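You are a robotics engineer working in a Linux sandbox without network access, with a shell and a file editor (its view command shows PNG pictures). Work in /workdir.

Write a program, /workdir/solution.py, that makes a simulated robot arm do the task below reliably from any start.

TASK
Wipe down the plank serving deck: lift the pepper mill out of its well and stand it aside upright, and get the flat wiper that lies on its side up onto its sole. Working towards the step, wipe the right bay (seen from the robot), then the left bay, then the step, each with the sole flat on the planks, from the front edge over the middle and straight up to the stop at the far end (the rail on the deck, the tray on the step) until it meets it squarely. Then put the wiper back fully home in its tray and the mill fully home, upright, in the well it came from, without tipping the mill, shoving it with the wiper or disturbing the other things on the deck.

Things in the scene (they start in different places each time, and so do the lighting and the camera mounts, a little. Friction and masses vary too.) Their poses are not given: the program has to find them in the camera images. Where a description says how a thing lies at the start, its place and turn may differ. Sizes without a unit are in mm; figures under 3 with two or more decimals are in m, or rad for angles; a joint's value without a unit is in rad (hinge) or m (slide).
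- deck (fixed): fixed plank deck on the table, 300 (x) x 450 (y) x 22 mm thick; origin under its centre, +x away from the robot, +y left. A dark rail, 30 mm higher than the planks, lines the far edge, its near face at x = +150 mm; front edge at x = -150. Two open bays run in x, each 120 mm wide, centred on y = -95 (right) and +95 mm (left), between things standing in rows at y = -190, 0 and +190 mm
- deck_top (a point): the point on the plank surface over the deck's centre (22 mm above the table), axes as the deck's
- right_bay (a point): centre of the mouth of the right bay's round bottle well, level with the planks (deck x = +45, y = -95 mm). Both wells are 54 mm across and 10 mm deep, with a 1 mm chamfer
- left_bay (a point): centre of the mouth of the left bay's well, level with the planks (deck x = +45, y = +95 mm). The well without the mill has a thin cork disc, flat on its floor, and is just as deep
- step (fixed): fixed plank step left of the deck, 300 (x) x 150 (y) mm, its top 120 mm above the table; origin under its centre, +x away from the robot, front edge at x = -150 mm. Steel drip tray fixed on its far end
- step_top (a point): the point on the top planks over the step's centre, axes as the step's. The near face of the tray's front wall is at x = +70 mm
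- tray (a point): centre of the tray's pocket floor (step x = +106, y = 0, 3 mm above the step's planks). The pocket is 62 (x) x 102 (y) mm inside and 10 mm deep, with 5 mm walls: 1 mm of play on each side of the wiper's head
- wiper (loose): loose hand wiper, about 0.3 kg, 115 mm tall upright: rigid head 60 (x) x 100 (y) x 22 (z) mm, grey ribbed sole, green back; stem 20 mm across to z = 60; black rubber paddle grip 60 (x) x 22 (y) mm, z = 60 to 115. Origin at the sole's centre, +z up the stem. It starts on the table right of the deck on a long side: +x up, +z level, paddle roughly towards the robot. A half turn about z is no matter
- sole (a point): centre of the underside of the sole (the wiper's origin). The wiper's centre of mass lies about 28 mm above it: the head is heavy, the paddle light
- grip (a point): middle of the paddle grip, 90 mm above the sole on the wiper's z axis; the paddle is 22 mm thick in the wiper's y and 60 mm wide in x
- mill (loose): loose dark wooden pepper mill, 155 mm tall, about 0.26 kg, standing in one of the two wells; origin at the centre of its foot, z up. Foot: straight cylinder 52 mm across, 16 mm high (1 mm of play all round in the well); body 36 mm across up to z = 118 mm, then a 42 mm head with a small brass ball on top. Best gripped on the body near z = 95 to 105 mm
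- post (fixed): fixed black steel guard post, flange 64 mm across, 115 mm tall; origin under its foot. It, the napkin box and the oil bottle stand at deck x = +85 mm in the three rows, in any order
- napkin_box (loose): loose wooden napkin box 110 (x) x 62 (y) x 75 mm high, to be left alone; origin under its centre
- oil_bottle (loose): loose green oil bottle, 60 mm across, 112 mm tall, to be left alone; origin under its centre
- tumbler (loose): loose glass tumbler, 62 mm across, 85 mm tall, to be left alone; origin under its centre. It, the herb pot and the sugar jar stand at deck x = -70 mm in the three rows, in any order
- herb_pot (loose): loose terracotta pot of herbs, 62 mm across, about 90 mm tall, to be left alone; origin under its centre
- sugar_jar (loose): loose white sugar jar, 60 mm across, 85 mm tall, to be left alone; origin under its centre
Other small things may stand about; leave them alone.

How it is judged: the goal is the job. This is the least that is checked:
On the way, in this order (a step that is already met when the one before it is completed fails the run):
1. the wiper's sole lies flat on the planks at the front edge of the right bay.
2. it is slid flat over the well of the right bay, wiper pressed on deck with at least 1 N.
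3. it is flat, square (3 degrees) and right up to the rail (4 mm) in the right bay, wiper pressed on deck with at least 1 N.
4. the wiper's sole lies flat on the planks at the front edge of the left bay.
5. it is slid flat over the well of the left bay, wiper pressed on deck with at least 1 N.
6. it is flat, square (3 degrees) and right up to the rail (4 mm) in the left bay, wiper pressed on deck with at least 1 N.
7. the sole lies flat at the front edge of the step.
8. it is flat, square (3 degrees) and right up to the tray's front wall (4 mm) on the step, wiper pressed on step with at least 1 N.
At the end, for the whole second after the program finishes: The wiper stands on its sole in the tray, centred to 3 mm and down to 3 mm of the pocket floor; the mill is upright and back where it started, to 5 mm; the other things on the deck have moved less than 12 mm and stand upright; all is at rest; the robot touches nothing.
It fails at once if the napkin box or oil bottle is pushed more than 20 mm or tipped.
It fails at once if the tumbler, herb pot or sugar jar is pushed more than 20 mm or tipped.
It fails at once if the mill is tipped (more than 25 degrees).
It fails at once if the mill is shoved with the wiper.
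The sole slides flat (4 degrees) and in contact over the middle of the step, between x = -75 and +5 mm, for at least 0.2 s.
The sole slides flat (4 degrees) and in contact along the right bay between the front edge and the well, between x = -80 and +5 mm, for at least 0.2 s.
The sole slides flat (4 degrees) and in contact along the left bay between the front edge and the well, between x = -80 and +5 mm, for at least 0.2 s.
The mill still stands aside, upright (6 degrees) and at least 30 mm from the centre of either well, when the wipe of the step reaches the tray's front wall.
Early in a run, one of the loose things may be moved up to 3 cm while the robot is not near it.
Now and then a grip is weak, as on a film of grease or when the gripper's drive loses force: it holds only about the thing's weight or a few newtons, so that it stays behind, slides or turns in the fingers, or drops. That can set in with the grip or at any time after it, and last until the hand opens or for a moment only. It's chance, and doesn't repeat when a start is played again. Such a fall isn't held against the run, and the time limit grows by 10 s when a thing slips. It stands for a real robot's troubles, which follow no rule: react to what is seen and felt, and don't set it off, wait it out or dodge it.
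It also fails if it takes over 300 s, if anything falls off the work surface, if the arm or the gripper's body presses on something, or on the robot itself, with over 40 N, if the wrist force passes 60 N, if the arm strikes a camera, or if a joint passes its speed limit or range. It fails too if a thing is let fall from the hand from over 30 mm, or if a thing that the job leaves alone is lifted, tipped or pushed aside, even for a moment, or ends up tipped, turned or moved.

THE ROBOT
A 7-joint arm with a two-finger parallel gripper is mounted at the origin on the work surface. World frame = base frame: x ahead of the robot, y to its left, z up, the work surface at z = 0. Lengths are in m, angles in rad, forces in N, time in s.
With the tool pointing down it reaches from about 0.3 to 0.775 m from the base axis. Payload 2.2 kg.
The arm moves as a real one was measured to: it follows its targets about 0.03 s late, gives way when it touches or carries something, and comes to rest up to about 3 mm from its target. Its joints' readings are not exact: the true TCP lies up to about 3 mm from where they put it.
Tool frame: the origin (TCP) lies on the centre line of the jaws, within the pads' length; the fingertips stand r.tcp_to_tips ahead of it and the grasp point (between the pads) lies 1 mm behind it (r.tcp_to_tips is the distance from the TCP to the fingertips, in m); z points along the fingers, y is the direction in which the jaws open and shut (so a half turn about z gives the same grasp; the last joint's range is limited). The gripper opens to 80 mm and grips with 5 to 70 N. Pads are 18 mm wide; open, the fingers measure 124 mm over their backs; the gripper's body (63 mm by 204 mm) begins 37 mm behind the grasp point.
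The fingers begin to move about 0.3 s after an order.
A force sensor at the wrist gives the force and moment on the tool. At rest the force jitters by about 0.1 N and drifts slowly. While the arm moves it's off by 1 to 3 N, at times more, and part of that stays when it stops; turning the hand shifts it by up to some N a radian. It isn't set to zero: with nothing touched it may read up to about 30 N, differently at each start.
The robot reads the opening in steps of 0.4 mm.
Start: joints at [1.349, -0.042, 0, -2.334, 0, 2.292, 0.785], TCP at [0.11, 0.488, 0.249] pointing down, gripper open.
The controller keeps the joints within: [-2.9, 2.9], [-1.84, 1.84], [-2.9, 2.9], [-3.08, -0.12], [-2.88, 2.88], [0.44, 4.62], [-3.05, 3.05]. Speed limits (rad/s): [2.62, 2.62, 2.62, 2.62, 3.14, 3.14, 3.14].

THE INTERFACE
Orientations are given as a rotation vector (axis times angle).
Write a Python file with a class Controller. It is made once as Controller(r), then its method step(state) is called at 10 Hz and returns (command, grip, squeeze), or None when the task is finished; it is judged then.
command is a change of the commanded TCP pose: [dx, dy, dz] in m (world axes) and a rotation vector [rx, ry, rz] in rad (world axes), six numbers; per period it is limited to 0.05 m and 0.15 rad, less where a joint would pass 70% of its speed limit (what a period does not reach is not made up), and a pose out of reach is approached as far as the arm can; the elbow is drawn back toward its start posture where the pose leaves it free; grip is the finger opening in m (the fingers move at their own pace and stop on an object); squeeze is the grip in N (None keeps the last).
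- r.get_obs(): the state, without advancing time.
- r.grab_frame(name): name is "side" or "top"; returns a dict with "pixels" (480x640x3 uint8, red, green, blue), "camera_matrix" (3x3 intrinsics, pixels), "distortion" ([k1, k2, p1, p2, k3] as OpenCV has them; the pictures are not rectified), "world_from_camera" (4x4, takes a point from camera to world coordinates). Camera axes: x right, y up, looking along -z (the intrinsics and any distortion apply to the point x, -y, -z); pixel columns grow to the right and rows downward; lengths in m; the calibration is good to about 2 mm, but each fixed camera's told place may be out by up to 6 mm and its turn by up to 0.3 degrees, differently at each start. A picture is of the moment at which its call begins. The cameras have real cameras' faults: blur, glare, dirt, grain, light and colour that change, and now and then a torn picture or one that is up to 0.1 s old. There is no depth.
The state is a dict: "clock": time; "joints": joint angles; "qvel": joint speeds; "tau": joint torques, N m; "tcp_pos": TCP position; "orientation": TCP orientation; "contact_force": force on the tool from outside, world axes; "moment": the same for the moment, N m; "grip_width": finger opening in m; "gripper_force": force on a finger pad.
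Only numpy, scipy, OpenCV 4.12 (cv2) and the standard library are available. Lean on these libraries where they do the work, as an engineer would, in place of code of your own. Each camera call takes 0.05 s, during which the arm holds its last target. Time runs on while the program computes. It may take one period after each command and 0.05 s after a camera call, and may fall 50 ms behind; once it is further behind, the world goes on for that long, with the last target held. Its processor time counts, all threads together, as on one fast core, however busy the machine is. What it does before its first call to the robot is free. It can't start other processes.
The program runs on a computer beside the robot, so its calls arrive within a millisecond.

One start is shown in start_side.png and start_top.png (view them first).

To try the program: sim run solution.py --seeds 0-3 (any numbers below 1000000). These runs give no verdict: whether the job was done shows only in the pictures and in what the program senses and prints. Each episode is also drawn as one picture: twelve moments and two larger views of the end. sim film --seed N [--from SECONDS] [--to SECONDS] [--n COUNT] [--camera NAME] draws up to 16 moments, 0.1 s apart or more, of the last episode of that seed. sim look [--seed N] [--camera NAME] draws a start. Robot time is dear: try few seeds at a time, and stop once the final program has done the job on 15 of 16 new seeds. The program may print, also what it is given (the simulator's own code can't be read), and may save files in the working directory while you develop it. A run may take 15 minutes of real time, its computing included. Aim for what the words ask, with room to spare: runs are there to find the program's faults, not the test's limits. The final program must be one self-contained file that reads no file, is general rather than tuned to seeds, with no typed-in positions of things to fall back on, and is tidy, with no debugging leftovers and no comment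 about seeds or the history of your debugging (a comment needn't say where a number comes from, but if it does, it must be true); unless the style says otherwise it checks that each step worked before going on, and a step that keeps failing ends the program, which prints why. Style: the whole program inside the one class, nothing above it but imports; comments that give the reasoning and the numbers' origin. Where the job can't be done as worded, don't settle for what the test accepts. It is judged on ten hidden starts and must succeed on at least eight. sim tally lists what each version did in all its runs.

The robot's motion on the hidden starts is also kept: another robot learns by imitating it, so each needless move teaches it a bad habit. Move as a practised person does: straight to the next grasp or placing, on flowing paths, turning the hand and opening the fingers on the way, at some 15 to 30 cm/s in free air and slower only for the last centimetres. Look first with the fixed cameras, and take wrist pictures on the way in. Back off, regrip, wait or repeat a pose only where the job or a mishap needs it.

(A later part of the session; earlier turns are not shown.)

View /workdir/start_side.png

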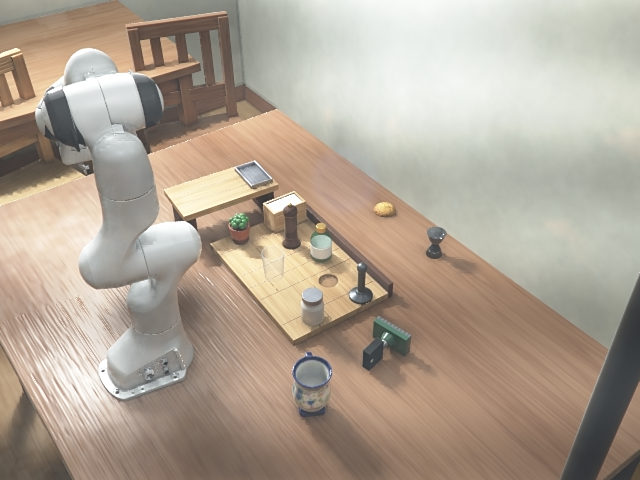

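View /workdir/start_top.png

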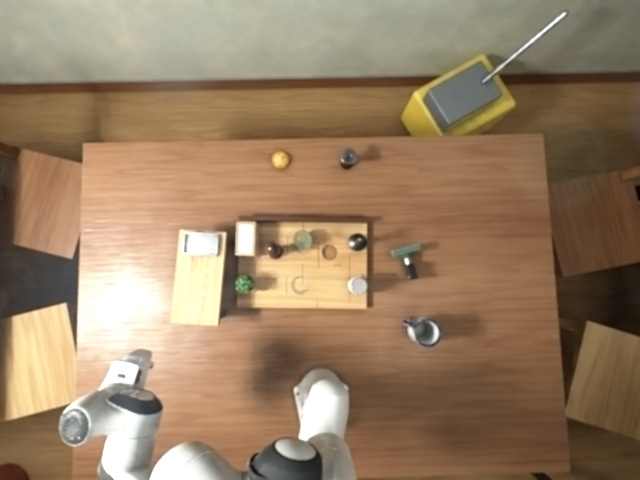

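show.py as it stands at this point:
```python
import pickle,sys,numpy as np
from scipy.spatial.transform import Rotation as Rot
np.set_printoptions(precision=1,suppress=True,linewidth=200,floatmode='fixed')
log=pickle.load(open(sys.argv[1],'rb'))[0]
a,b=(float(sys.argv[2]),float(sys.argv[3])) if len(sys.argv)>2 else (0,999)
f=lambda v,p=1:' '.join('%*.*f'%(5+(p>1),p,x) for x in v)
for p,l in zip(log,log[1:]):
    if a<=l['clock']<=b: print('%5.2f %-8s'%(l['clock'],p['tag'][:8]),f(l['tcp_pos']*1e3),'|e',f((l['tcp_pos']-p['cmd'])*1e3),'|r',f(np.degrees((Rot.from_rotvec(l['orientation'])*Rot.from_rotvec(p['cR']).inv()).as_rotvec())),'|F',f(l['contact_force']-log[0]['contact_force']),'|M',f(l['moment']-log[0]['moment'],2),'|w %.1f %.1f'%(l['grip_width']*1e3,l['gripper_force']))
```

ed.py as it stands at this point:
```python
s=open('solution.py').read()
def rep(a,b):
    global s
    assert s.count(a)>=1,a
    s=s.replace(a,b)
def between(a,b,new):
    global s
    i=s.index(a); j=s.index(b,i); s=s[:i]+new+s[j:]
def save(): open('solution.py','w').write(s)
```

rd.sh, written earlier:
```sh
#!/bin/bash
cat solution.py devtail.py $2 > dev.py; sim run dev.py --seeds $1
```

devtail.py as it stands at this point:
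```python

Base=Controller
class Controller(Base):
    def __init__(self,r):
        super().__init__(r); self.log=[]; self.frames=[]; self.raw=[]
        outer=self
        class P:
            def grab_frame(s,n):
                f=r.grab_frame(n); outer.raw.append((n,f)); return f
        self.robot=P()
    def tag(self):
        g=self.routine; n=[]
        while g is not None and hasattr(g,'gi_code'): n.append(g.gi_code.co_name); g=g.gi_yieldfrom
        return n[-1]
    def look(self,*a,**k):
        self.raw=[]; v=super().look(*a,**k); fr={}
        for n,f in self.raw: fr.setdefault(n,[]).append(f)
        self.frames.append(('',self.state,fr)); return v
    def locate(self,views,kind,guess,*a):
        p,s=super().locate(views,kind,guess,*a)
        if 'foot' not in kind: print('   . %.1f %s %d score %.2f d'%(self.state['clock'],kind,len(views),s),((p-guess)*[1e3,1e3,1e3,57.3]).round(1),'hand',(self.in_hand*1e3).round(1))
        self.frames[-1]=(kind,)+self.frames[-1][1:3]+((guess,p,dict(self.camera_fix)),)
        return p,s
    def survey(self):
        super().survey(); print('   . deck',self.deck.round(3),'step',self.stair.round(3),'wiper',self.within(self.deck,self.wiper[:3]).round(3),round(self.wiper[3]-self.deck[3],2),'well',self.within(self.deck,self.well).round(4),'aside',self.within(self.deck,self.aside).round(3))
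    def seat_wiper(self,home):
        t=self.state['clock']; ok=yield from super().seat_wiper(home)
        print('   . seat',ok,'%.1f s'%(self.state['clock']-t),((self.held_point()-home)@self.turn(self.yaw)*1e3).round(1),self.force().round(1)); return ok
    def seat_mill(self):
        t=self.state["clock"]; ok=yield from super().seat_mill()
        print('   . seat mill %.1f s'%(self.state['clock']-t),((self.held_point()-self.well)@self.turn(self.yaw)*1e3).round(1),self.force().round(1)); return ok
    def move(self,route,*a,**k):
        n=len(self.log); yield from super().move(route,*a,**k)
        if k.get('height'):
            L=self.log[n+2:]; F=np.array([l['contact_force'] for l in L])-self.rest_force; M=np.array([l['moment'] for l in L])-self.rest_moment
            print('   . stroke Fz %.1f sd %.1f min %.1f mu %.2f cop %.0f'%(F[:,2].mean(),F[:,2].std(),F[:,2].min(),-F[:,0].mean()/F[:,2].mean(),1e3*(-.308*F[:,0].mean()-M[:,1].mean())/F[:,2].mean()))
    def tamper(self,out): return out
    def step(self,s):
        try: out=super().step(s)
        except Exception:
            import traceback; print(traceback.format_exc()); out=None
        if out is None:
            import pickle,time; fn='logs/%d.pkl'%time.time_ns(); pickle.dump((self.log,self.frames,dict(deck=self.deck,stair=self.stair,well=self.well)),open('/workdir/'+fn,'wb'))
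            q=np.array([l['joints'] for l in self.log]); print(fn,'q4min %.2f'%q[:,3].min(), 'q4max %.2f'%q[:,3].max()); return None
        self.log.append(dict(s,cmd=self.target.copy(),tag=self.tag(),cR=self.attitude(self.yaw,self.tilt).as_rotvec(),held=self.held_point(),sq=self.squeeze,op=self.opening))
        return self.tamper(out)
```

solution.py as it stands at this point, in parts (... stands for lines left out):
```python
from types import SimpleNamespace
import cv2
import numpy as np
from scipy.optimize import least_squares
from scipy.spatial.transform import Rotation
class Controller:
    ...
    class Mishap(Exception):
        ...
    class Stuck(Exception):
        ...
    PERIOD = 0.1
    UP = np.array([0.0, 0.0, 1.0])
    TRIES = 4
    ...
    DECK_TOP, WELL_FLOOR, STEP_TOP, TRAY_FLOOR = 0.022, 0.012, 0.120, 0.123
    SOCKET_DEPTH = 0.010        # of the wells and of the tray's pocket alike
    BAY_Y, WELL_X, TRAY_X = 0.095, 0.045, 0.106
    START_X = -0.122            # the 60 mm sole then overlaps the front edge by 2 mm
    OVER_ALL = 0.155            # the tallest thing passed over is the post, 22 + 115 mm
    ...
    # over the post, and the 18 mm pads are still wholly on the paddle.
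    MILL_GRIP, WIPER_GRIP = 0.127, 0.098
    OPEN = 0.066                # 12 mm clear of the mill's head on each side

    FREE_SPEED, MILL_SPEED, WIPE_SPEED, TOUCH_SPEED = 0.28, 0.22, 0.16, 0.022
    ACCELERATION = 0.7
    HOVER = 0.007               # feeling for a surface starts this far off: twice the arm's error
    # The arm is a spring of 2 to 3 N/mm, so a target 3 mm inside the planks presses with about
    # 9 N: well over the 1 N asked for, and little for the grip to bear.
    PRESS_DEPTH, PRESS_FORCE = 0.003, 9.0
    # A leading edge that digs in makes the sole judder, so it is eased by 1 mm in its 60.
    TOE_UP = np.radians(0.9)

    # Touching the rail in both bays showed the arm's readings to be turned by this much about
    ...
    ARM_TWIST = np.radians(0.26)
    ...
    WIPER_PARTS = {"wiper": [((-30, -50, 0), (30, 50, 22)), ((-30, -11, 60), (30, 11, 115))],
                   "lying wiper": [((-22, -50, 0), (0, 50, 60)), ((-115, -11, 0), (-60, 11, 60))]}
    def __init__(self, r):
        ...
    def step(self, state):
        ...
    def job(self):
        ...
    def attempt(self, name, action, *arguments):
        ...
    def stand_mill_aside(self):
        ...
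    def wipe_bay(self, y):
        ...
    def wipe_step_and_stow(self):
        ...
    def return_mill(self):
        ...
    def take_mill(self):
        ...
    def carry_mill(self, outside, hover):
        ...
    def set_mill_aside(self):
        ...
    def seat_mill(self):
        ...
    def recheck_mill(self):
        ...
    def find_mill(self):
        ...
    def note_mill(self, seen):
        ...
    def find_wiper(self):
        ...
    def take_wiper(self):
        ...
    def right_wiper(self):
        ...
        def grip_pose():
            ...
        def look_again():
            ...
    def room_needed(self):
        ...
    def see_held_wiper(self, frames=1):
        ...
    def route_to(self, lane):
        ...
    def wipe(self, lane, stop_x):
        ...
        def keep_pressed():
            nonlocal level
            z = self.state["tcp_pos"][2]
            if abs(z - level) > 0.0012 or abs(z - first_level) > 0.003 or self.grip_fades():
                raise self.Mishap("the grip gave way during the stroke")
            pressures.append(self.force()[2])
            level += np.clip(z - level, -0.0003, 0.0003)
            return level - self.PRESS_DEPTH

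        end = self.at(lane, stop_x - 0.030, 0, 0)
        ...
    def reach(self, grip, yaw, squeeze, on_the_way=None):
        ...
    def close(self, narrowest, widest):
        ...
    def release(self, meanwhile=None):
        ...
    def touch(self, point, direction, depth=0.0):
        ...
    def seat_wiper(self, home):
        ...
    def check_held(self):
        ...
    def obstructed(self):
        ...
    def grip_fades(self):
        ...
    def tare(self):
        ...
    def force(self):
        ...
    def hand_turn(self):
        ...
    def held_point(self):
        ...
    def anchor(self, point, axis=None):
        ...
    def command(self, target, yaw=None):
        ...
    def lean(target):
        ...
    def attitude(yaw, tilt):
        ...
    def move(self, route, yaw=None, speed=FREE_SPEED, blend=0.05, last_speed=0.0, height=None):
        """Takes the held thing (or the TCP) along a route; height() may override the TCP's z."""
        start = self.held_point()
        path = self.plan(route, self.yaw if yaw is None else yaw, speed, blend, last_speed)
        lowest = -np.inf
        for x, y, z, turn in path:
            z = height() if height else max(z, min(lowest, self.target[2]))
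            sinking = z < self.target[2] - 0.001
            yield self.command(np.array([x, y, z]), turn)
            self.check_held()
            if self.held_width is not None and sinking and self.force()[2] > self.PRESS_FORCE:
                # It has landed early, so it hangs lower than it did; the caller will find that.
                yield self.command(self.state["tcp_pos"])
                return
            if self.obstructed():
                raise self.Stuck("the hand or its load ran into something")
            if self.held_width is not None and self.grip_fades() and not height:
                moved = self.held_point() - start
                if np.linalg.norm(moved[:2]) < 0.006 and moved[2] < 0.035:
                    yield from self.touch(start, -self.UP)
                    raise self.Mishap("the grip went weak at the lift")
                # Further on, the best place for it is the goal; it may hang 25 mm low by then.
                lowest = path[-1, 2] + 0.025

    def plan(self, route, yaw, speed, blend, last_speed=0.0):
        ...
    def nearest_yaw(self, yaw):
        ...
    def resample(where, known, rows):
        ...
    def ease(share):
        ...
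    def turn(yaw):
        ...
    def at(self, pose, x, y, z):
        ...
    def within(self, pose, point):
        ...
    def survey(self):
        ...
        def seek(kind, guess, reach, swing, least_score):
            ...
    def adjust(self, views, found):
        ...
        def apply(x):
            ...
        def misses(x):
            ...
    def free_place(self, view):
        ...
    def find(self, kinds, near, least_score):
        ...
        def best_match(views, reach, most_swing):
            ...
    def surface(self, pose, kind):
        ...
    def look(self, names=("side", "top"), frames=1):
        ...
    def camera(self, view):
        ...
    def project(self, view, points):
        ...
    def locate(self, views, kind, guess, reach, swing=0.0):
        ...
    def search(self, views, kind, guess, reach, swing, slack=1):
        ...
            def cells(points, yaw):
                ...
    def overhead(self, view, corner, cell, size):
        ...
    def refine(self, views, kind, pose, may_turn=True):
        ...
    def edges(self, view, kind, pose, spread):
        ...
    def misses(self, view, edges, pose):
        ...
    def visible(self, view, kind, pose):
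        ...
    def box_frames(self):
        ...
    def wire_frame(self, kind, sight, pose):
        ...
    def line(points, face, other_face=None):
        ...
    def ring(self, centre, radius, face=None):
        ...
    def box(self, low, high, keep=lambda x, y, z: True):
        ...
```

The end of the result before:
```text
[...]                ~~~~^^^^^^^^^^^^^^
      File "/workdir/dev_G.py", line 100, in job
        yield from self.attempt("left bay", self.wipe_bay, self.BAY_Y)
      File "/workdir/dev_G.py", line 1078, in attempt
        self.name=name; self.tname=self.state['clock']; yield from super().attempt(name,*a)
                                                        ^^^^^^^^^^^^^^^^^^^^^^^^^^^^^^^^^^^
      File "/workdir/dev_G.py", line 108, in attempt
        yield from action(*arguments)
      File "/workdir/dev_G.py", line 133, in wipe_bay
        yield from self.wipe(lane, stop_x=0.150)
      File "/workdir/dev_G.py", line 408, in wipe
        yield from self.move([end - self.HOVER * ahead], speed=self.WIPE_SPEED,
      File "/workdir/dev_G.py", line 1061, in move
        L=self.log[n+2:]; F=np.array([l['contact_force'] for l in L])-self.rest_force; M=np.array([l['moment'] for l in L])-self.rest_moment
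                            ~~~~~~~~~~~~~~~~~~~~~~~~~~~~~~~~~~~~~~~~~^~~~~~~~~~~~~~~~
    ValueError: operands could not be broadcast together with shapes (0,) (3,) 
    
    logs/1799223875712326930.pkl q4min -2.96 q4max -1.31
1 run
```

```bash
cd /workdir && sim film --seed 21 --from 5.3 --to 7.0 --n 12 --camera side; python3 show.py logs/1799223866923263944.pkl 5.1 6.6; cat pitch.py; grep stroke out_*.txt
```

```text
picture: /workdir/pics/part_1_21.png
 5.19 close    474.2 -64.8 138.9 |e  -0.2   0.6  -0.1 |r   0.1   0.1  -0.0 |F  -0.1  -0.5   1.1 |M   0.06   0.03   0.16 |w 35.2 40.0
 5.29 move     474.2 -64.7 138.9 |e  -0.1   0.6  -1.2 |r   0.1   0.1  -0.0 |F   0.0  -0.8  -1.0 |M   0.07  -0.01   0.16 |w 35.2 40.0
 5.39 move     474.5 -64.6 140.2 |e   0.2   0.7  -4.3 |r  -0.0   0.0  -0.0 |F  -0.0  -0.2  -3.0 |M   0.03  -0.03   0.17 |w 35.2 40.0
 5.49 move     474.6 -64.3 147.1 |e   0.3   0.8  -7.4 |r  -0.0  -0.1  -0.0 |F   0.0   0.3  -3.4 |M   0.05  -0.03   0.17 |w 35.2 40.0
 5.59 move     475.1 -64.1 161.6 |e   0.1   0.9  -7.3 |r   0.1  -0.2  -0.0 |F  -0.0  -0.7  -2.8 |M   0.05  -0.05   0.16 |w 35.2 40.0
 5.69 move     477.7 -64.2 179.7 |e  -1.3   0.9  -3.4 |r   0.1  -0.4  -0.0 |F  -0.1  -0.7   1.0 |M   0.03   0.00   0.15 |w 35.2 40.0
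 5.79 move     484.1 -64.8 193.3 |e  -4.6   1.0   0.8 |r   0.2  -0.4  -0.0 |F   0.2  -1.6   0.4 |M   0.04   0.05   0.16 |w 35.2 40.0
 5.89 move     496.9 -66.1 198.8 |e  -8.0   0.9   2.6 |r  -0.1  -0.4   0.1 |F  -0.3  -1.3   0.1 |M   0.02   0.08   0.16 |w 37.1 0.0
 5.99 move     516.4 -67.5 198.3 |e  -8.5   1.1   1.4 |r  -0.2  -0.4  -0.1 |F  -0.9  -1.1  -0.2 |M   0.03   0.03   0.14 |w 30.8 0.0
 6.09 release  527.7 -67.7 195.1 |e   7.8  -0.1  -3.1 |r  -0.2   0.2  -0.1 |F   3.5  -0.8  -0.8 |M  -0.03  -0.41   0.18 |w 21.3 0.0
 6.19 release  521.5 -66.4 196.0 |e   1.5   1.1  -2.3 |r   0.0   0.3  -0.1 |F  -1.3   0.3  -1.0 |M   0.07   0.07   0.17 |w 11.5 0.0
 6.29 release  518.8 -66.7 199.9 |e  -1.2   0.8   1.6 |r   0.1  -0.0  -0.1 |F  -1.2  -0.9   0.9 |M   0.02   0.06   0.16 |w 2.4 0.0
 6.39 release  518.9 -66.7 199.3 |e  -1.0   0.8   1.0 |r   0.1   0.0  -0.1 |F  -0.3  -0.4  -0.2 |M   0.03  -0.03   0.16 |w 8.7 0.0
 6.49 release  518.9 -66.3 197.9 |e  -1.1   1.3  -0.4 |r   0.1   0.1   0.0 |F  -0.0  -0.7  -0.3 |M   0.04  -0.02   0.16 |w 18.2 0.0
 6.59 release  519.3 -66.4 198.2 |e  -0.6   1.1  -0.1 |r   0.1   0.0  -0.0 |F   0.2  -0.4  -0.1 |M   0.03  -0.03   0.16 |w 28.0 0.0
import pickle,sys,numpy as np,cv2
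from solution import *
np.set_printoptions(precision=2,suppress=True,linewidth=170)
class R:
    def __init__(s,d): s.d=d; s.k={'side':0,'top':0}
    def grab_frame(s,n): s.k[n]+=1; return s.d[n][(s.k[n]-1)%len(s.d[n])]
for fn in sys.argv[1:]:
  log,fr,info=pickle.load(open(fn,'rb')); T=[]
  for f in fr[1:]:
    st=f[1]
    if not .019<st['grip_width']<.025 or len(f)<4: continue
    c=Controller(R(f[2])); c.camera_fix=f[3][2]; c.state=st; v=c.look(['side'],len(f[2]['side']))[0]
    Rh=c.hand_turn()@np.diag([1,-1,-1]); e=Rotation.from_matrix(Rh).as_euler('ZYX')
    pose=np.r_[st['tcp_pos']-[0,0,.0975],e[0]]
    if f[0]=='wiper': pose[2]=f[3][1][2]
    else: pose[2]=.123
    pose=c.locate([v],'wiper',pose,.02)[0]; ed=c.edges(v,'wiper',pose,1.)
    def g(x):
        P=ed.points@Rotation.from_euler('ZYX',[pose[3]+x[2],x[3],0]).as_matrix().T+pose[:3]+[x[0],x[1],0]
        return ed.weight*((c.project(v,P)*ed.normal).sum(1)-ed.place)
    x=least_squares(g,np.zeros(4),loss='cauchy',f_scale=.2,x_scale=[.002,.002,.02,.02]).x
    print('%.1f'%st['clock'],f[0],'sole-tcp',(pose[:3]-st['tcp_pos'])@Rh*1e3,'dyaw,pitch',np.degrees(x[2:]),'hand pitch %.2f'%np.degrees(e[1]),'in step',c.within(info['stair'],pose[:3])*1e3)
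    u=c.project(v,pose[None,:3]+[0,0,.04])[0].astype(int); Z=7
    im=cv2.resize(np.mean([a['pixels'] for a in f[2]['side']],0).astype(np.uint8)[u[1]-32:u[1]+32,u[0]-32:u[0]+32,::-1],None,fx=Z,fy=Z,interpolation=cv2.INTER_CUBIC)
    for a in c.project(v,ed.points@c.turn(pose[3]).T+pose[:3]): cv2.circle(im,((a-u+32.5)*Z-.5).round().astype(int),2,(0,0,255),-1)
    T.append(im)
  while len(T)%3: T.append(T[0]*0)
  cv2.imwrite('pics/o.png',np.vstack([np.hstack(T[i:i+3]) for i in range(0,len(T),3)]))
out_A.txt:       . stroke Fz 9.0 sd 0.5 min 7.9 mu 0.30 cop -9
out_A.txt:    20.2 s, right bay: the grip gave way during the stroke
out_A.txt:       . stroke Fz 9.0 sd 0.5 min 8.1 mu 0.27 cop -16
out_A.txt:       . stroke Fz 9.2 sd 0.6 min 8.3 mu 0.25 cop -21
out_A.txt:       . stroke Fz 9.4 sd 0.4 min 8.7 mu 0.28 cop -11
out_B.txt:       . stroke Fz 9.5 sd 0.6 min 8.3 mu 0.24 cop -21
out_B.txt:       . stroke Fz 10.0 sd 0.9 min 8.1 mu 0.26 cop -10
out_B.txt:       . stroke Fz 9.9 sd 0.6 min 8.3 mu 0.24 cop -17
out_C.txt:       . stroke Fz 8.9 sd 0.5 min 8.0 mu 0.25 cop -15
out_C.txt:    23.4 s, left bay: the grip gave way during the stroke
out_C.txt:       . stroke Fz 8.4 sd 0.5 min 7.6 mu 0.21 cop -29
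out_C.txt:       . stroke Fz 8.5 sd 0.6 min 7.2 mu 0.24 cop -25
out_D.txt:       . stroke Fz 9.8 sd 6.8 min 1.4 mu 0.32 cop 33
out_D.txt:       . stroke Fz 8.5 sd 17.4 min 0.8 mu 0.29 cop 27
out_D.txt:       . stroke Fz 10.1 sd 5.0 min 3.6 mu 0.28 cop 23
out_D.txt:       . stroke Fz 9.8 sd 0.4 min 9.0 mu 0.33 cop 8
out_E.txt:       . stroke Fz 8.8 sd 0.5 min 8.1 mu 0.26 cop -11
out_E.txt:       . stroke Fz 8.6 sd 0.5 min 7.7 mu 0.30 cop -4
out_E.txt:       . stroke Fz 8.3 sd 0.4 min 7.7 mu 0.30 cop -8
out_G.txt:       . stroke Fz 9.5 sd 0.6 min 8.7 mu 0.30 cop -12
```

View /workdir/pics/part_1_21.png

```bash
cd /workdir && python3 pitch.py logs/1799223893892999312.pkl; python3 show.py logs/1799223893892999312.pkl 16.0 25.4
```

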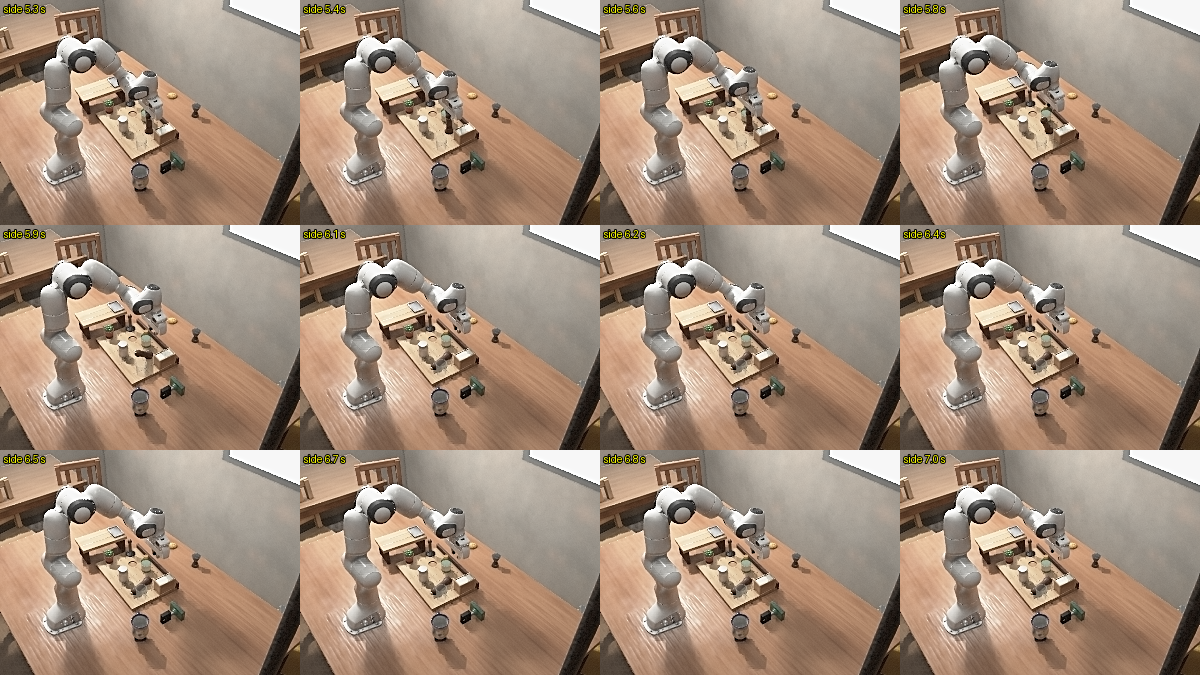

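```text
13.5 wiper sole-tcp [ -2.91   0.94 -97.56] dyaw,pitch [0.99 1.51] hand pitch -0.06 in step [ 146.84 -693.35    0.  ]
16.8 wiper sole-tcp [ -4.68   0.07 -96.89] dyaw,pitch [-0.05  0.05] hand pitch -0.94 in step [ -80.6  -408.74   22.  ]
22.5 wiper sole-tcp [ -7.59   1.45 -96.78] dyaw,pitch [0.21 0.32] hand pitch -0.96 in step [ -68.03 -216.11   22.  ]
28.0 wiper sole-tcp [ -8.67   0.56 -96.48] dyaw,pitch [0.15 1.84] hand pitch -0.82 in step [-120.26   -0.27  120.  ]
30.2 wiper sole-tcp [ -9.79   0.38 -96.46] dyaw,pitch [-0.52  1.98] hand pitch -0.73 in step [ 41.67  -0.58 120.62]
38.9 wiper sole-tcp [ -0.04  -0.57 -98.12] dyaw,pitch [0.54 1.05] hand pitch 0.18 in step [-127.14    0.68  120.  ]
40.5 wiper sole-tcp [ -0.74  -0.01 -98.13] dyaw,pitch [0.17 0.08] hand pitch -0.77 in step [-121.69    0.78  120.  ]
42.6 wiper sole-tcp [ -1.84  -0.07 -98.12] dyaw,pitch [-0.21  0.82] hand pitch -0.68 in step [ 40.79  -0.59 120.14]
44.9 mill sole-tcp [ -0.53   0.89 -98.62] dyaw,pitch [0.52 0.3 ] hand pitch -0.85 in step [107.03   2.06 123.  ]
16.03 move     317.6 -124.0 151.9 |e  -1.9   0.8   2.3 |r   0.1   0.4   0.0 |F   2.6  -1.1  -3.9 |M  -0.01  -0.04   0.12 |w 21.3 70.0
16.13 move     318.0 -123.9 140.5 |e  -1.4   1.0   1.6 |r   0.2   0.3   0.0 |F   2.7  -1.0  -3.8 |M  -0.01  -0.03   0.15 |w 21.3 70.0
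16.23 move     318.1 -123.5 132.6 |e  -1.4   1.3   0.9 |r   0.2   0.3   0.0 |F   2.4  -0.6  -4.1 |M   0.00  -0.02   0.12 |w 21.3 70.0
16.33 move     318.3 -123.4 127.5 |e  -1.2   1.5   0.3 |r   0.2   0.2  -0.0 |F   2.1  -1.3  -3.0 |M   0.00  -0.02   0.12 |w 21.3 70.0
16.43 touch    318.4 -123.6 124.8 |e  -1.6   2.0  -0.2 |r   0.2   0.2  -0.0 |F   2.6  -0.9  -2.9 |M  -0.00  -0.00   0.13 |w 21.3 70.0
16.53 touch    318.7 -124.3 123.2 |e  -1.9   1.9   0.5 |r   0.2   0.1  -0.0 |F   2.5  -1.5  -2.7 |M  -0.00  -0.01   0.13 |w 21.3 70.0
16.63 touch    319.2 -124.8 121.3 |e  -1.7   1.8   0.7 |r   0.2   0.1  -0.0 |F   2.8  -1.1  -2.9 |M  -0.00  -0.02   0.14 |w 21.3 70.0
16.73 touch    320.2 -125.1 119.3 |e  -1.0   1.6   0.9 |r   0.1   0.1  -0.0 |F   2.6   0.5   1.1 |M   0.23  -0.00   0.11 |w 21.3 70.0
16.83 touch    321.1 -125.4 119.0 |e  -0.1   1.3   2.8 |r   0.1  -0.0  -0.0 |F  -0.5   0.7   7.5 |M   0.32   0.53   0.11 |w 21.3 70.0
16.98 move     321.2 -125.4 119.0 |e  -1.1   1.3   3.0 |r   0.1  -0.0  -0.0 |F  -0.7   0.9   8.7 |M   0.46   0.61   0.13 |w 21.3 70.0
17.08 move     323.2 -125.7 119.0 |e  -3.5   0.9   3.0 |r   0.0  -0.1  -0.0 |F  -1.5   0.0   7.5 |M   0.14   0.74   0.12 |w 21.3 70.0
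17.18 move     330.6 -126.3 119.0 |e  -5.6   0.1   3.0 |r  -0.1  -0.2  -0.0 |F  -1.6  -1.2   6.9 |M   0.04   0.74   0.13 |w 21.3 70.0
17.28 move     343.6 -126.5 118.9 |e  -6.2  -0.4   2.9 |r  -0.1  -0.3  -0.0 |F  -1.6  -1.6   8.4 |M   0.02   0.74   0.14 |w 21.3 70.0
17.38 move     359.3 -125.9 118.9 |e  -5.9  -0.2   3.0 |r  -0.1  -0.3  -0.0 |F  -0.4  -1.5   7.7 |M  -0.01   0.65   0.12 |w 21.3 70.0
17.48 move     375.4 -125.4 118.9 |e  -5.4  -0.0   3.0 |r  -0.1  -0.3  -0.0 |F   0.2  -1.1   7.6 |M   0.01   0.62   0.13 |w 21.3 70.0
17.58 move     390.8 -125.1 119.0 |e  -5.6  -0.0   3.0 |r  -0.1  -0.3  -0.0 |F   0.1  -1.9   6.7 |M   0.02   0.59   0.14 |w 21.3 70.0
17.68 move     406.1 -124.7 119.0 |e  -5.8   0.0   3.0 |r  -0.1  -0.3  -0.0 |F   0.1  -0.9   7.4 |M   0.00   0.66   0.13 |w 21.3 70.0
17.78 move     421.8 -124.1 119.0 |e  -5.8   0.3   3.0 |r  -0.0  -0.3   0.0 |F  -1.3  -1.1   8.1 |M   0.02   0.70   0.12 |w 21.3 70.0
17.88 move     437.5 -123.4 119.0 |e  -5.7   0.6   3.0 |r   0.0  -0.3   0.0 |F  -0.0  -1.1   5.6 |M   0.01   0.62   0.13 |w 21.3 70.0
17.98 move     453.0 -122.8 119.1 |e  -5.8   0.9   3.0 |r   0.0  -0.3   0.0 |F  -0.3  -0.8   7.3 |M  -0.00   0.68   0.13 |w 21.3 70.0
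18.08 move     468.5 -122.4 119.1 |e  -5.8   0.9   3.0 |r   0.0  -0.3   0.0 |F   0.4  -2.0   4.0 |M  -0.03   0.35   0.11 |w 21.3 70.0
18.18 move     484.1 -122.1 119.1 |e  -5.8   0.9   3.0 |r   0.1  -0.3   0.0 |F  -2.4  -1.1  10.3 |M   0.01   0.94   0.14 |w 21.3 70.0
18.28 move     499.5 -121.7 119.3 |e  -6.0   0.9   3.2 |r   0.1  -0.3   0.0 |F  -0.6  -1.8   2.2 |M  -0.11   1.00   0.16 |w 21.3 70.0
18.38 move     514.8 -121.2 119.0 |e  -5.6   1.1   2.8 |r   0.1  -0.3   0.0 |F  -8.9   0.2  30.3 |M   0.19   2.16   0.06 |w 21.3 70.0
18.48 move     529.0 -120.9 119.2 |e  -4.7   1.1   3.2 |r   0.1  -0.2   0.0 |F   2.3  -1.5  -0.8 |M  -0.02  -0.15   0.14 |w 21.3 70.0
18.58 move     540.6 -120.7 119.3 |e  -3.6   1.0   3.1 |r   0.1  -0.2   0.0 |F   3.0  -0.8  -1.3 |M   0.01  -0.14   0.11 |w 21.3 70.0
18.68 move     548.9 -120.6 119.4 |e  -2.4   1.0   3.0 |r   0.1  -0.2   0.0 |F   2.7  -1.5  -1.6 |M  -0.06  -0.18   0.13 |w 21.3 70.0
18.78 move     553.9 -120.6 119.2 |e  -1.8   0.9   2.9 |r   0.1  -0.1   0.0 |F   2.3  -1.0   0.3 |M   0.01  -0.02   0.12 |w 21.3 70.0
18.88 touch    556.6 -120.8 119.3 |e  -1.2   1.1   2.9 |r   0.0  -0.1   0.0 |F   1.0  -0.5   2.0 |M   0.18   0.35   0.11 |w 21.3 70.0
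18.98 touch    558.2 -121.2 119.3 |e  -1.8   1.1   2.9 |r  -0.0  -0.1   0.1 |F  -1.8   0.9  10.9 |M   0.52   1.03   0.17 |w 21.3 70.0
19.08 touch    560.2 -121.5 119.3 |e  -2.0   0.8   2.9 |r  -0.0  -0.1   0.1 |F   1.6  -0.9   2.4 |M   0.04   0.13   0.16 |w 21.3 70.0
19.18 touch    562.6 -121.7 119.3 |e  -1.8   0.5   2.9 |r  -0.1  -0.1   0.0 |F  -1.1  -0.4   7.4 |M   0.34   0.85   0.16 |w 21.3 70.0
19.28 touch    564.8 -121.7 119.3 |e  -1.8   0.3   2.9 |r  -0.1  -0.1   0.0 |F   2.4  -1.8   1.4 |M  -0.02   0.04   0.16 |w 21.3 70.0
19.38 touch    567.0 -121.7 119.3 |e  -1.9   0.3   2.9 |r  -0.1  -0.1   0.0 |F  -3.0  -0.8  10.0 |M   0.20   1.15   0.10 |w 21.3 70.0
19.48 touch    567.9 -121.6 119.5 |e  -3.2   0.4   3.1 |r  -0.0   0.1  -0.0 |F  -3.3  -1.0   7.3 |M   0.13   1.31  -0.02 |w 21.3 70.0
19.58 wipe     568.2 -121.6 119.6 |e  -2.8   0.4   3.2 |r  -0.0   0.3  -0.1 |F  -3.6  -0.8   7.4 |M   0.16   1.43  -0.01 |w 21.3 70.0
19.68 move     568.2 -121.6 119.5 |e  -2.0   0.4   2.5 |r  -0.0   0.3  -0.1 |F  -4.0  -0.7   8.6 |M   0.21   1.47   0.02 |w 21.3 70.0
19.78 move     567.5 -121.7 119.5 |e   0.9   0.3  -0.0 |r  -0.0   0.3  -0.1 |F   1.9  -1.4   0.9 |M   0.05   0.18   0.10 |w 21.3 70.0
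19.88 move     563.2 -121.5 119.7 |e   5.4   0.4  -4.3 |r   0.0   0.2  -0.1 |F   4.0  -1.0  -3.2 |M   0.01  -0.24   0.14 |w 21.3 70.0
19.98 move     549.8 -121.3 123.3 |e   7.5   0.5  -5.8 |r  -0.0   0.4  -0.1 |F   4.3  -1.6  -4.2 |M   0.02  -0.14   0.14 |w 21.3 70.0
20.08 move     529.8 -121.3 130.4 |e   9.3   0.6  -2.4 |r  -0.0   0.4  -0.1 |F   4.1  -1.5  -2.2 |M   0.01  -0.17   0.13 |w 21.3 70.0
20.18 move     504.0 -121.7 134.0 |e   9.2   0.5  -0.5 |r  -0.0   0.5  -0.1 |F   3.7  -1.6  -3.0 |M   0.04  -0.08   0.14 |w 21.3 70.0
20.28 move     476.1 -122.1 133.3 |e   8.4   0.3  -1.6 |r   0.0   0.6  -0.1 |F   2.6  -0.4  -3.6 |M  -0.00  -0.04   0.15 |w 21.3 70.0
20.38 move     448.5 -122.4 132.4 |e   8.1   0.4  -2.5 |r   0.0   0.6  -0.1 |F   2.2  -1.2  -3.7 |M   0.01  -0.04   0.14 |w 21.3 70.0
20.48 move     421.5 -122.5 132.9 |e   8.3   0.5  -2.1 |r   0.0   0.5  -0.1 |F   2.9  -0.3  -3.7 |M  -0.00  -0.07   0.13 |w 21.3 70.0
20.58 move     394.2 -122.7 133.4 |e   8.2   0.6  -1.6 |r   0.0   0.5  -0.1 |F   1.9  -0.9  -3.5 |M   0.01  -0.04   0.15 |w 21.3 70.0
20.68 move     367.0 -122.7 133.3 |e   7.7   0.2  -1.7 |r   0.1   0.5  -0.1 |F   2.2  -2.5  -4.2 |M  -0.03  -0.03   0.12 |w 21.3 70.0
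20.78 move     341.6 -120.5 133.2 |e   6.0  -1.3  -1.7 |r   0.1   0.5  -0.1 |F   2.4  -1.3  -3.5 |M  -0.08   0.05   0.13 |w 21.3 70.0
20.88 move     321.0 -113.5 133.5 |e   3.5  -3.6  -1.5 |r   0.0   0.5  -0.0 |F   0.1  -2.1  -3.2 |M  -0.07   0.04   0.13 |w 21.3 70.0
20.98 move     307.3 -100.3 133.8 |e   0.4  -7.3  -1.2 |r   0.0   0.4   0.1 |F   1.3  -3.7  -2.6 |M  -0.18   0.12   0.14 |w 21.3 70.0
21.08 move     301.6 -78.2 134.0 |e  -0.6  -8.1  -1.0 |r  -0.0   0.3   0.2 |F   2.0  -2.2  -2.8 |M  -0.09   0.02   0.15 |w 21.3 70.0
21.18 move     299.7 -51.1 133.6 |e  -1.2  -7.4  -1.4 |r  -0.1   0.8   0.2 |F   1.9  -1.0  -3.1 |M   0.01  -0.06   0.14 |w 21.3 70.0
21.28 move     299.4 -24.4 133.4 |e  -1.3  -6.5  -1.6 |r  -0.1   1.9   0.2 |F   2.4  -1.1  -3.6 |M   0.05  -0.08   0.14 |w 21.3 70.0
21.38 move     300.7  -0.4 134.0 |e  -0.2  -6.0  -1.0 |r  -0.1   1.9   0.2 |F   2.8  -1.3  -2.6 |M   0.03  -0.17   0.14 |w 21.3 70.0
21.48 move     300.9  20.9 134.2 |e  -1.4  -4.9  -0.8 |r  -0.1   1.8   0.2 |F   2.5   0.6  -3.8 |M   0.06  -0.06   0.14 |w 21.3 70.0
21.58 move     303.4  38.3 135.5 |e  -2.4  -3.8   0.5 |r  -0.1   0.7   0.2 |F   2.8  -0.6  -3.3 |M   0.06  -0.04   0.14 |w 21.3 70.0
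21.68 move     307.1  51.4 135.5 |e  -4.5  -2.4   0.9 |r  -0.2  -0.0   0.2 |F   1.2  -0.8  -3.7 |M   0.09   0.05   0.12 |w 21.3 70.0
21.78 move     313.0  60.2 133.6 |e  -4.7  -1.0   0.8 |r  -0.0   0.1   0.0 |F   2.2  -1.0  -2.7 |M   0.03   0.04   0.13 |w 21.3 70.0
21.88 move     319.7  65.4 130.9 |e  -2.2   0.8   1.1 |r   0.2   0.2   0.0 |F   2.8  -0.3  -2.4 |M   0.12  -0.12   0.12 |w 21.3 70.0
21.98 move     322.4  66.4 127.2 |e  -1.1   0.6   0.7 |r   0.2   0.3  -0.0 |F   2.8  -1.3  -3.0 |M   0.02  -0.09   0.13 |w 21.3 70.0
22.08 touch    322.7  66.2 124.2 |e  -1.6   0.6  -0.1 |r   0.1   0.3  -0.0 |F   2.6  -1.2  -3.2 |M  -0.00  -0.02   0.13 |w 21.3 70.0
22.18 touch    323.0  65.9 122.6 |e  -1.8   0.4   0.6 |r   0.1   0.2  -0.0 |F   2.6  -0.8  -2.6 |M   0.01  -0.03   0.13 |w 21.3 70.0
22.28 touch    323.3  65.8 120.6 |e  -2.0   0.3   0.8 |r   0.1   0.2  -0.0 |F   2.6  -1.2  -3.0 |M   0.01  -0.02   0.13 |w 21.3 70.0
22.38 touch    324.5  66.1 119.2 |e  -1.2   0.5   1.5 |r   0.1   0.1  -0.0 |F   3.9  -0.8  -1.8 |M   0.05  -0.31   0.13 |w 21.3 70.0
22.48 touch    325.5  66.3 118.9 |e   0.1   0.8   3.4 |r   0.0  -0.1  -0.0 |F  -0.8  -1.0  11.1 |M  -0.04   0.77   0.11 |w 21.3 70.0
22.63 move     325.7  66.3 119.0 |e  -0.7   0.8   3.1 |r   0.0  -0.1  -0.0 |F  -1.4  -0.6  10.4 |M   0.05   0.91   0.12 |w 21.3 70.0
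22.73 move     327.6  66.3 119.0 |e  -3.2   0.8   3.1 |r  -0.0  -0.1   0.0 |F   2.3  -1.0  -1.6 |M   0.03  -0.18   0.14 |w 21.3 70.0
22.83 move     334.9  66.4 119.2 |e  -5.2   0.8   3.2 |r  -0.0  -0.2   0.0 |F   2.4  -0.8  -1.0 |M   0.02   0.01   0.13 |w 21.3 70.0
22.93 move     347.7  66.4 119.3 |e  -5.8   0.7   3.1 |r   0.0  -0.3  -0.0 |F   2.9  -0.6  -1.8 |M   0.03  -0.17   0.13 |w 21.3 70.0
23.03 move     363.1  66.7 119.1 |e  -5.6   0.9   2.8 |r   0.1  -0.3  -0.0 |F   2.8  -0.6  -2.2 |M   0.01  -0.11   0.14 |w 21.3 70.0
23.13 move     378.8  66.9 118.9 |e  -5.3   1.0   2.8 |r   0.1  -0.3  -0.0 |F -22.4  -1.3  66.3 |M  -0.08   5.55   0.14 |w 21.3 70.0
23.23 move     394.4  66.9 119.4 |e  -5.1   0.9   3.5 |r   0.1  -0.3  -0.0 |F   4.6  -1.0  -0.5 |M   0.04  -0.52   0.18 |w 21.3 70.0
23.33 move     409.6  66.5 119.4 |e  -5.3   0.4   3.3 |r   0.1  -0.3  -0.0 |F   3.2  -0.8  -2.2 |M   0.02  -0.24   0.14 |w 21.3 70.0
23.43 move     424.7  66.5 119.1 |e  -5.6   0.3   2.7 |r   0.1  -0.2  -0.0 |F   2.7  -1.0  -1.9 |M   0.01  -0.09   0.14 |w 21.3 70.0
23.53 move     440.2  66.8 119.2 |e  -5.5   0.5   3.1 |r   0.1  -0.3  -0.0 |F  -2.5  -0.9   5.8 |M   0.00   1.64   0.15 |w 21.3 70.0
23.63 move     455.5  67.0 119.4 |e  -5.6   0.5   3.2 |r   0.1  -0.3  -0.0 |F   2.7  -1.1  -1.9 |M   0.01  -0.16   0.11 |w 21.3 70.0
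23.73 move     470.7  67.1 119.0 |e  -5.8   0.5   2.5 |r   0.1  -0.2  -0.0 |F -11.8  -1.7  34.0 |M  -0.15   2.66   0.08 |w 21.3 70.0
23.83 move     486.1  67.2 119.3 |e  -5.8   0.5   3.1 |r   0.2  -0.2  -0.0 |F   2.7  -1.9  -1.5 |M  -0.00  -0.12   0.12 |w 21.3 70.0
23.93 move     501.5  67.4 119.4 |e  -5.8   0.6   3.1 |r   0.2  -0.2  -0.1 |F   3.2  -1.3  -1.0 |M   0.03  -0.32   0.16 |w 21.3 70.0
24.03 move     516.6  67.6 119.3 |e  -5.5   0.7   2.9 |r   0.2  -0.2  -0.2 |F  -1.9  -1.2   8.2 |M  -0.04   1.47   0.15 |w 21.3 70.0
24.13 move     530.3  67.7 119.2 |e  -4.7   0.8   3.0 |r   0.1  -0.2  -0.2 |F   3.5  -1.3  -1.6 |M   0.01  -0.19   0.14 |w 21.3 70.0
24.23 move     541.8  67.8 119.5 |e  -3.5   0.7   3.2 |r   0.1  -0.2  -0.2 |F   3.3  -1.0  -1.7 |M  -0.00  -0.17   0.11 |w 21.3 70.0
24.33 move     549.9  67.7 119.4 |e  -2.3   0.6   3.0 |r   0.1  -0.1  -0.1 |F   3.9  -0.9  -1.2 |M  -0.02  -0.30   0.17 |w 21.3 70.0
24.43 move     554.9  67.6 119.4 |e  -1.6   0.4   2.9 |r  -0.0  -0.1  -0.1 |F   3.5  -1.0  -1.1 |M   0.00  -0.23   0.15 |w 21.3 70.0
24.53 touch    557.6  67.5 119.3 |e  -1.1   0.5   2.8 |r  -0.1  -0.1  -0.1 |F   1.0  -1.3   3.4 |M   0.06   0.23   0.16 |w 21.3 70.0
24.63 touch    559.3  67.4 119.2 |e  -1.7   0.5   2.8 |r  -0.0  -0.1  -0.1 |F  -2.2  -1.1   9.6 |M   0.14   0.94   0.15 |w 21.3 70.0
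24.73 touch    561.4  67.4 119.3 |e  -1.8   0.5   2.9 |r  -0.0  -0.1  -0.1 |F   2.2  -1.2   1.3 |M   0.11   0.10   0.15 |w 21.3 70.0
24.83 touch    563.7  67.4 119.2 |e  -1.7   0.5   2.8 |r  -0.0  -0.1  -0.1 |F  -2.0  -1.6  11.3 |M   0.10   0.91   0.15 |w 21.3 70.0
24.93 touch    565.6  67.4 119.4 |e  -2.0   0.5   3.0 |r  -0.0  -0.0  -0.1 |F  -2.1  -1.3   7.1 |M   0.13   1.02   0.04 |w 21.3 70.0
25.03 touch    566.3  67.4 119.6 |e  -3.5   0.6   3.1 |r  -0.1   0.2  -0.2 |F  -4.5  -1.4   7.8 |M   0.12   1.54   0.03 |w 21.3 70.0
25.13 wipe     566.7  67.4 119.6 |e  -3.1   0.6   3.2 |r  -0.1   0.3  -0.2 |F  -4.4  -1.4   8.0 |M   0.12   1.64   0.04 |w 21.3 70.0
25.23 move     566.7  67.4 119.6 |e  -2.2   0.5   2.5 |r  -0.1   0.3  -0.2 |F  -4.7  -1.5   8.8 |M   0.06   1.69   0.04 |w 21.3 70.0
25.33 move     565.9  67.5 119.6 |e   0.7   0.5  -0.4 |r  -0.1   0.3  -0.1 |F   1.4  -1.3  -0.1 |M   0.10   0.29   0.07 |w 21.3 70.0
```

```bash
cd /workdir && cat > e5.py <<'E'
from ed import *
rep('''            sinking = z < self.target[2] - 0.001
''','''            sinking = not height and z < self.target[2] - 0.001
''')
rep("self.force()[2] > self.PRESS_FORCE:","self.force()[2] > 9.0:")
between('''    # The arm is a spring of 2 to 3''','''    TOE_UP = ''','''    # The arm is a spring of about 3 N/mm, so a target 2.5 mm inside the planks presses with some
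    # 8 N: well over the 1 N asked for, and little for the grip to bear.
    PRESS_DEPTH = 0.0025
    # A leading edge that digs in makes the sole judder, so the hand eases it by 1 mm in its 60.
''')
rep('''            pressures.append(self.force()[2])
''','''            pressures.append(self.force()[2])
            # Drag slowly turns the wiper toe down in the fingers; judder says to ease it more.
            if np.ptp(pressures[-2:]) > 3.5:
                self.wanted_tilt = min(self.wanted_tilt + 0.004, 3 * self.TOE_UP)
''')
save()
E
python3 e5.py; sed -i "s/print('   . stroke Fz %.1f/print('   . tilt %.2f'%np.degrees(self.tilt),'stroke Fz %.1f/" devtail.py; ./rd.sh 20-22 | grep -v "drawn"
```

```text
seed 20: ran (51.83 s, 1.33 s of it while the program computed)
  peaks (forces smoothed over 0.04 s; joint_speed as a share of its limit): {'wrist_N': 13.87, 'joint_speed': 0.42}
  printed:
       . deck [ 0.439 -0.028  0.     0.011] step [0.375 0.287 0.    0.057] wiper [ 0.087 -0.372  0.   ] 0.01 well [ 0.045 -0.095  0.012] aside [ 0.21  -0.095  0.   ]
    8.2 s, mill aside: done
       . 9.4 lying wiper 1 score 0.78 d [ 0.   0.2  0.  -0. ] hand [0. 0. 0.]
       . 13.5 wiper 1 score 0.66 d [1.3 1.9 0.  0. ] hand [-4.3  1.  97.6]
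       . 16.8 wiper 1 score 0.59 d [-1.8 -0.8  0.   0. ] hand [-3.  -0.9 96.7]
       . tilt 2.70 stroke Fz 11.1 sd 12.9 min 1.1 mu 0.28 cop 24
    19.7 s, right bay: the wiper did not meet the stop where it should
       . 20.3 wiper 1 score 0.41 d [-9.6  0.2  0.  -0.9] hand [0. 0. 0.]
       . 20.3 wiper 1 score 0.41 d [ 5.3 18.6  0.  -0.7] hand [0. 0. 0.]
       . 20.3 lying wiper 1 score 0.25 d [  0.8 -15.1   0.   -7.7] hand [0. 0. 0.]
       . 20.3 lying wiper 1 score 0.24 d [  8.4  -0.1   0.  -12.6] hand [0. 0. 0.]
       . 21.7 wiper 1 score 0.39 d [ 0.5 -0.9  0.   0. ] hand [ 0.5  0.6 98.3]
       . 23.9 wiper 1 score 0.61 d [-1.1  1.4  0.   0. ] hand [ 1.1  1.5 97.2]
    23.9 s, right bay: the grip gave way during the stroke
       . 24.5 wiper 1 score 0.61 d [11.4 17.4  0.   0.7] hand [0. 0. 0.]
       . 24.5 wiper 1 score 0.59 d [ 0.  -0.   0.   0.1] hand [0. 0. 0.]
       . 24.5 lying wiper 1 score 0.22 d [ 24.3  31.1   0.  -16. ] hand [0. 0. 0.]
       . 24.5 lying wiper 1 score 0.21 d [ 12.7  12.6   0.  -16.4] hand [0. 0. 0.]
       . 25.8 wiper 1 score 0.61 d [-0.   0.8  0.   0. ] hand [ 0.1  1.  98.2]
       . 26.8 wiper 1 score 0.61 d [-1.3  0.4  0.   0. ] hand [ 0.1  0.2 98.1]
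       . tilt 0.90 stroke Fz 8.6 sd 0.6 min 7.3 mu 0.26 cop -8
    Wiped with 9.1 N; met the stop +1.2 mm from where it was seen.
    29.5 s, right bay: done
       . 32.4 wiper 1 score 0.57 d [0.8 0.3 0.  0. ] hand [-2.5 -0.2 98. ]
       . tilt 1.13 stroke Fz 9.3 sd 0.9 min 8.0 mu 0.29 cop -10
    Wiped with 9.8 N; met the stop +1.3 mm from where it was seen.
    35.0 s, left bay: done
       . 38.0 wiper 1 score 0.55 d [ 0.  -0.5  0.   0. ] hand [-3.  -0.5 97.7]
       . tilt 1.13 stroke Fz 8.9 sd 0.4 min 8.2 mu 0.32 cop 2
    Wiped with 9.0 N; met the stop +1.6 mm from where it was seen.
       . 40.2 wiper 1 score 0.61 d [-1.2 -0.5  0.   0. ] hand [-2.6  0.1 97.7]
       . seat True 0.9 s [ 1.  -0.2  0.6] [ 0.1 -1.5  7.1]
       . 42.5 mill 2 score 0.50 d [-0.5  0.2  0.   0. ] hand [0. 0. 0.]
    42.9 s, step and tray: done
       . seat mill 0.9 s [ 1.1 -0.4 -0.2] [-0.8 -0.3  5.5]
       . 50.5 mill 1 score 0.47 d [-0.4 -1.7  0.   0. ] hand [0. 0. 0.]
    50.5 s, mill home: done
    Finished.
    logs/1799224042574424174.pkl q4min -3.03 q4max -1.63
seed 21: ran (41.53 s, 0.93 s of it while the program computed)
  peaks (forces smoothed over 0.04 s; joint_speed as a share of its limit): {'wrist_N': 12.35, 'joint_speed': 0.36}
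  printed:
       . deck [ 0.437  0.033  0.    -0.08 ] step [ 0.414  0.366  0.    -0.12 ] wiper [ 0.051 -0.373  0.   ] 0.02 well [ 0.045 -0.095  0.012] aside [ 0.21  -0.095  0.   ]
    7.9 s, mill aside: done
       . 9.2 lying wiper 1 score 0.71 d [ 0.1  0.   0.  -0.1] hand [0. 0. 0.]
       . 13.3 wiper 1 score 0.52 d [4.2 1.3 0.  0. ] hand [-4.1  1.  97.7]
       . 16.5 wiper 1 score 0.45 d [0.4 0.7 0.  0. ] hand [ 0.  -0.5 97.4]
       . tilt 0.90 stroke Fz 8.5 sd 1.0 min 7.3 mu 0.32 cop -1
    Wiped with 8.9 N; met the stop +0.8 mm from where it was seen.
    19.2 s, right bay: done
       . 22.1 wiper 1 score 0.41 d [1.3 0.9 0.  0. ] hand [-0.5 -1.2 97.4]
       . tilt 0.90 stroke Fz 8.1 sd 0.7 min 7.2 mu 0.30 cop -14
    Wiped with 8.5 N; met the stop +0.9 mm from where it was seen.
    24.7 s, left bay: done
       . 27.7 wiper 1 score 0.51 d [ 1.3 -0.3  0.   0. ] hand [-0.1 -2.2 97.4]
       . tilt 0.90 stroke Fz 7.5 sd 0.6 min 6.7 mu 0.35 cop 3
    Wiped with 7.6 N; met the stop +1.5 mm from where it was seen.
       . 29.9 wiper 1 score 0.63 d [-1.3 -0.1  0.   0. ] hand [ 1.6 -2.1 97.4]
       . seat True 0.9 s [0.8 0.3 0.5] [-0.4 -1.   6. ]
       . 32.2 mill 2 score 0.54 d [-0.9 -0.6  0.   0. ] hand [0. 0. 0.]
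    32.6 s, step and tray: done
       . seat mill 0.9 s [ 1.2 -0.3 -0.2] [-0.6  0.   5.9]
       . 40.2 mill 1 score 0.62 d [ 0.3 -1.5  0.   0. ] hand [0. 0. 0.]
    40.2 s, mill home: done
    Finished.
    logs/1799224031223038609.pkl q4min -3.04 q4max -1.84
seed 22: ran (41.73 s, 1.02 s of it while the program computed)
  peaks (forces smoothed over 0.04 s; joint_speed as a share of its limit): {'wrist_N': 12.39, 'joint_speed': 0.49}
  printed:
       . deck [ 0.467 -0.103  0.     0.032] step [0.399 0.225 0.    0.064] wiper [ 0.066 -0.376  0.   ] 0.15 well [0.045 0.095 0.012] aside [0.21  0.095 0.   ]
    7.9 s, mill aside: done
       . 9.8 lying wiper 1 score 0.81 d [-0.1 -0.2  0.  -0.5] hand [0. 0. 0.]
       . 13.9 wiper 1 score 0.64 d [1.5 0.9 0.  0. ] hand [-4.1  1.1 97.8]
       . 17.2 wiper 1 score 0.61 d [ 0.4 -0.3  0.   0. ] hand [-2.5  0.5 97.3]
       . tilt 0.90 stroke Fz 8.4 sd 0.6 min 7.4 mu 0.32 cop -9
    Wiped with 8.5 N; met the stop +1.3 mm from where it was seen.
    19.9 s, right bay: done
       . 22.8 wiper 1 score 0.54 d [0.9 0.5 0.  0. ] hand [-3.4  0.8 97.1]
       . tilt 0.90 stroke Fz 9.1 sd 0.8 min 8.0 mu 0.32 cop -6
    Wiped with 9.5 N; met the stop +0.6 mm from where it was seen.
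    25.4 s, left bay: done
       . 28.4 wiper 1 score 0.61 d [0.9 0.8 0.  0. ] hand [-3.   0.3 96.8]
       . tilt 0.90 stroke Fz 9.0 sd 0.2 min 8.4 mu 0.29 cop -16
    Wiped with 9.1 N; met the stop +1.2 mm from where it was seen.
       . 30.6 wiper 1 score 0.59 d [-0.9 -1.3  0.   0. ] hand [-1.2 -0.4 96.8]
       . seat True 0.9 s [0.8 0.1 0.5] [-0.5 -0.7  7.6]
       . 32.9 mill 2 score 0.45 d [0.7 0.3 0.  0. ] hand [0. 0. 0.]
    33.3 s, step and tray: done
       . seat mill 0.9 s [ 1.1  0.3 -0.3] [-0.3  0.6  5.7]
       . 40.4 mill 1 score 0.42 d [-1.  -1.3  0.   0. ] hand [0. 0. 0.]
    40.4 s, mill home: done
    Finished.
    logs/1799224031307605115.pkl q4min -2.96 q4max -1.31
3 run
```

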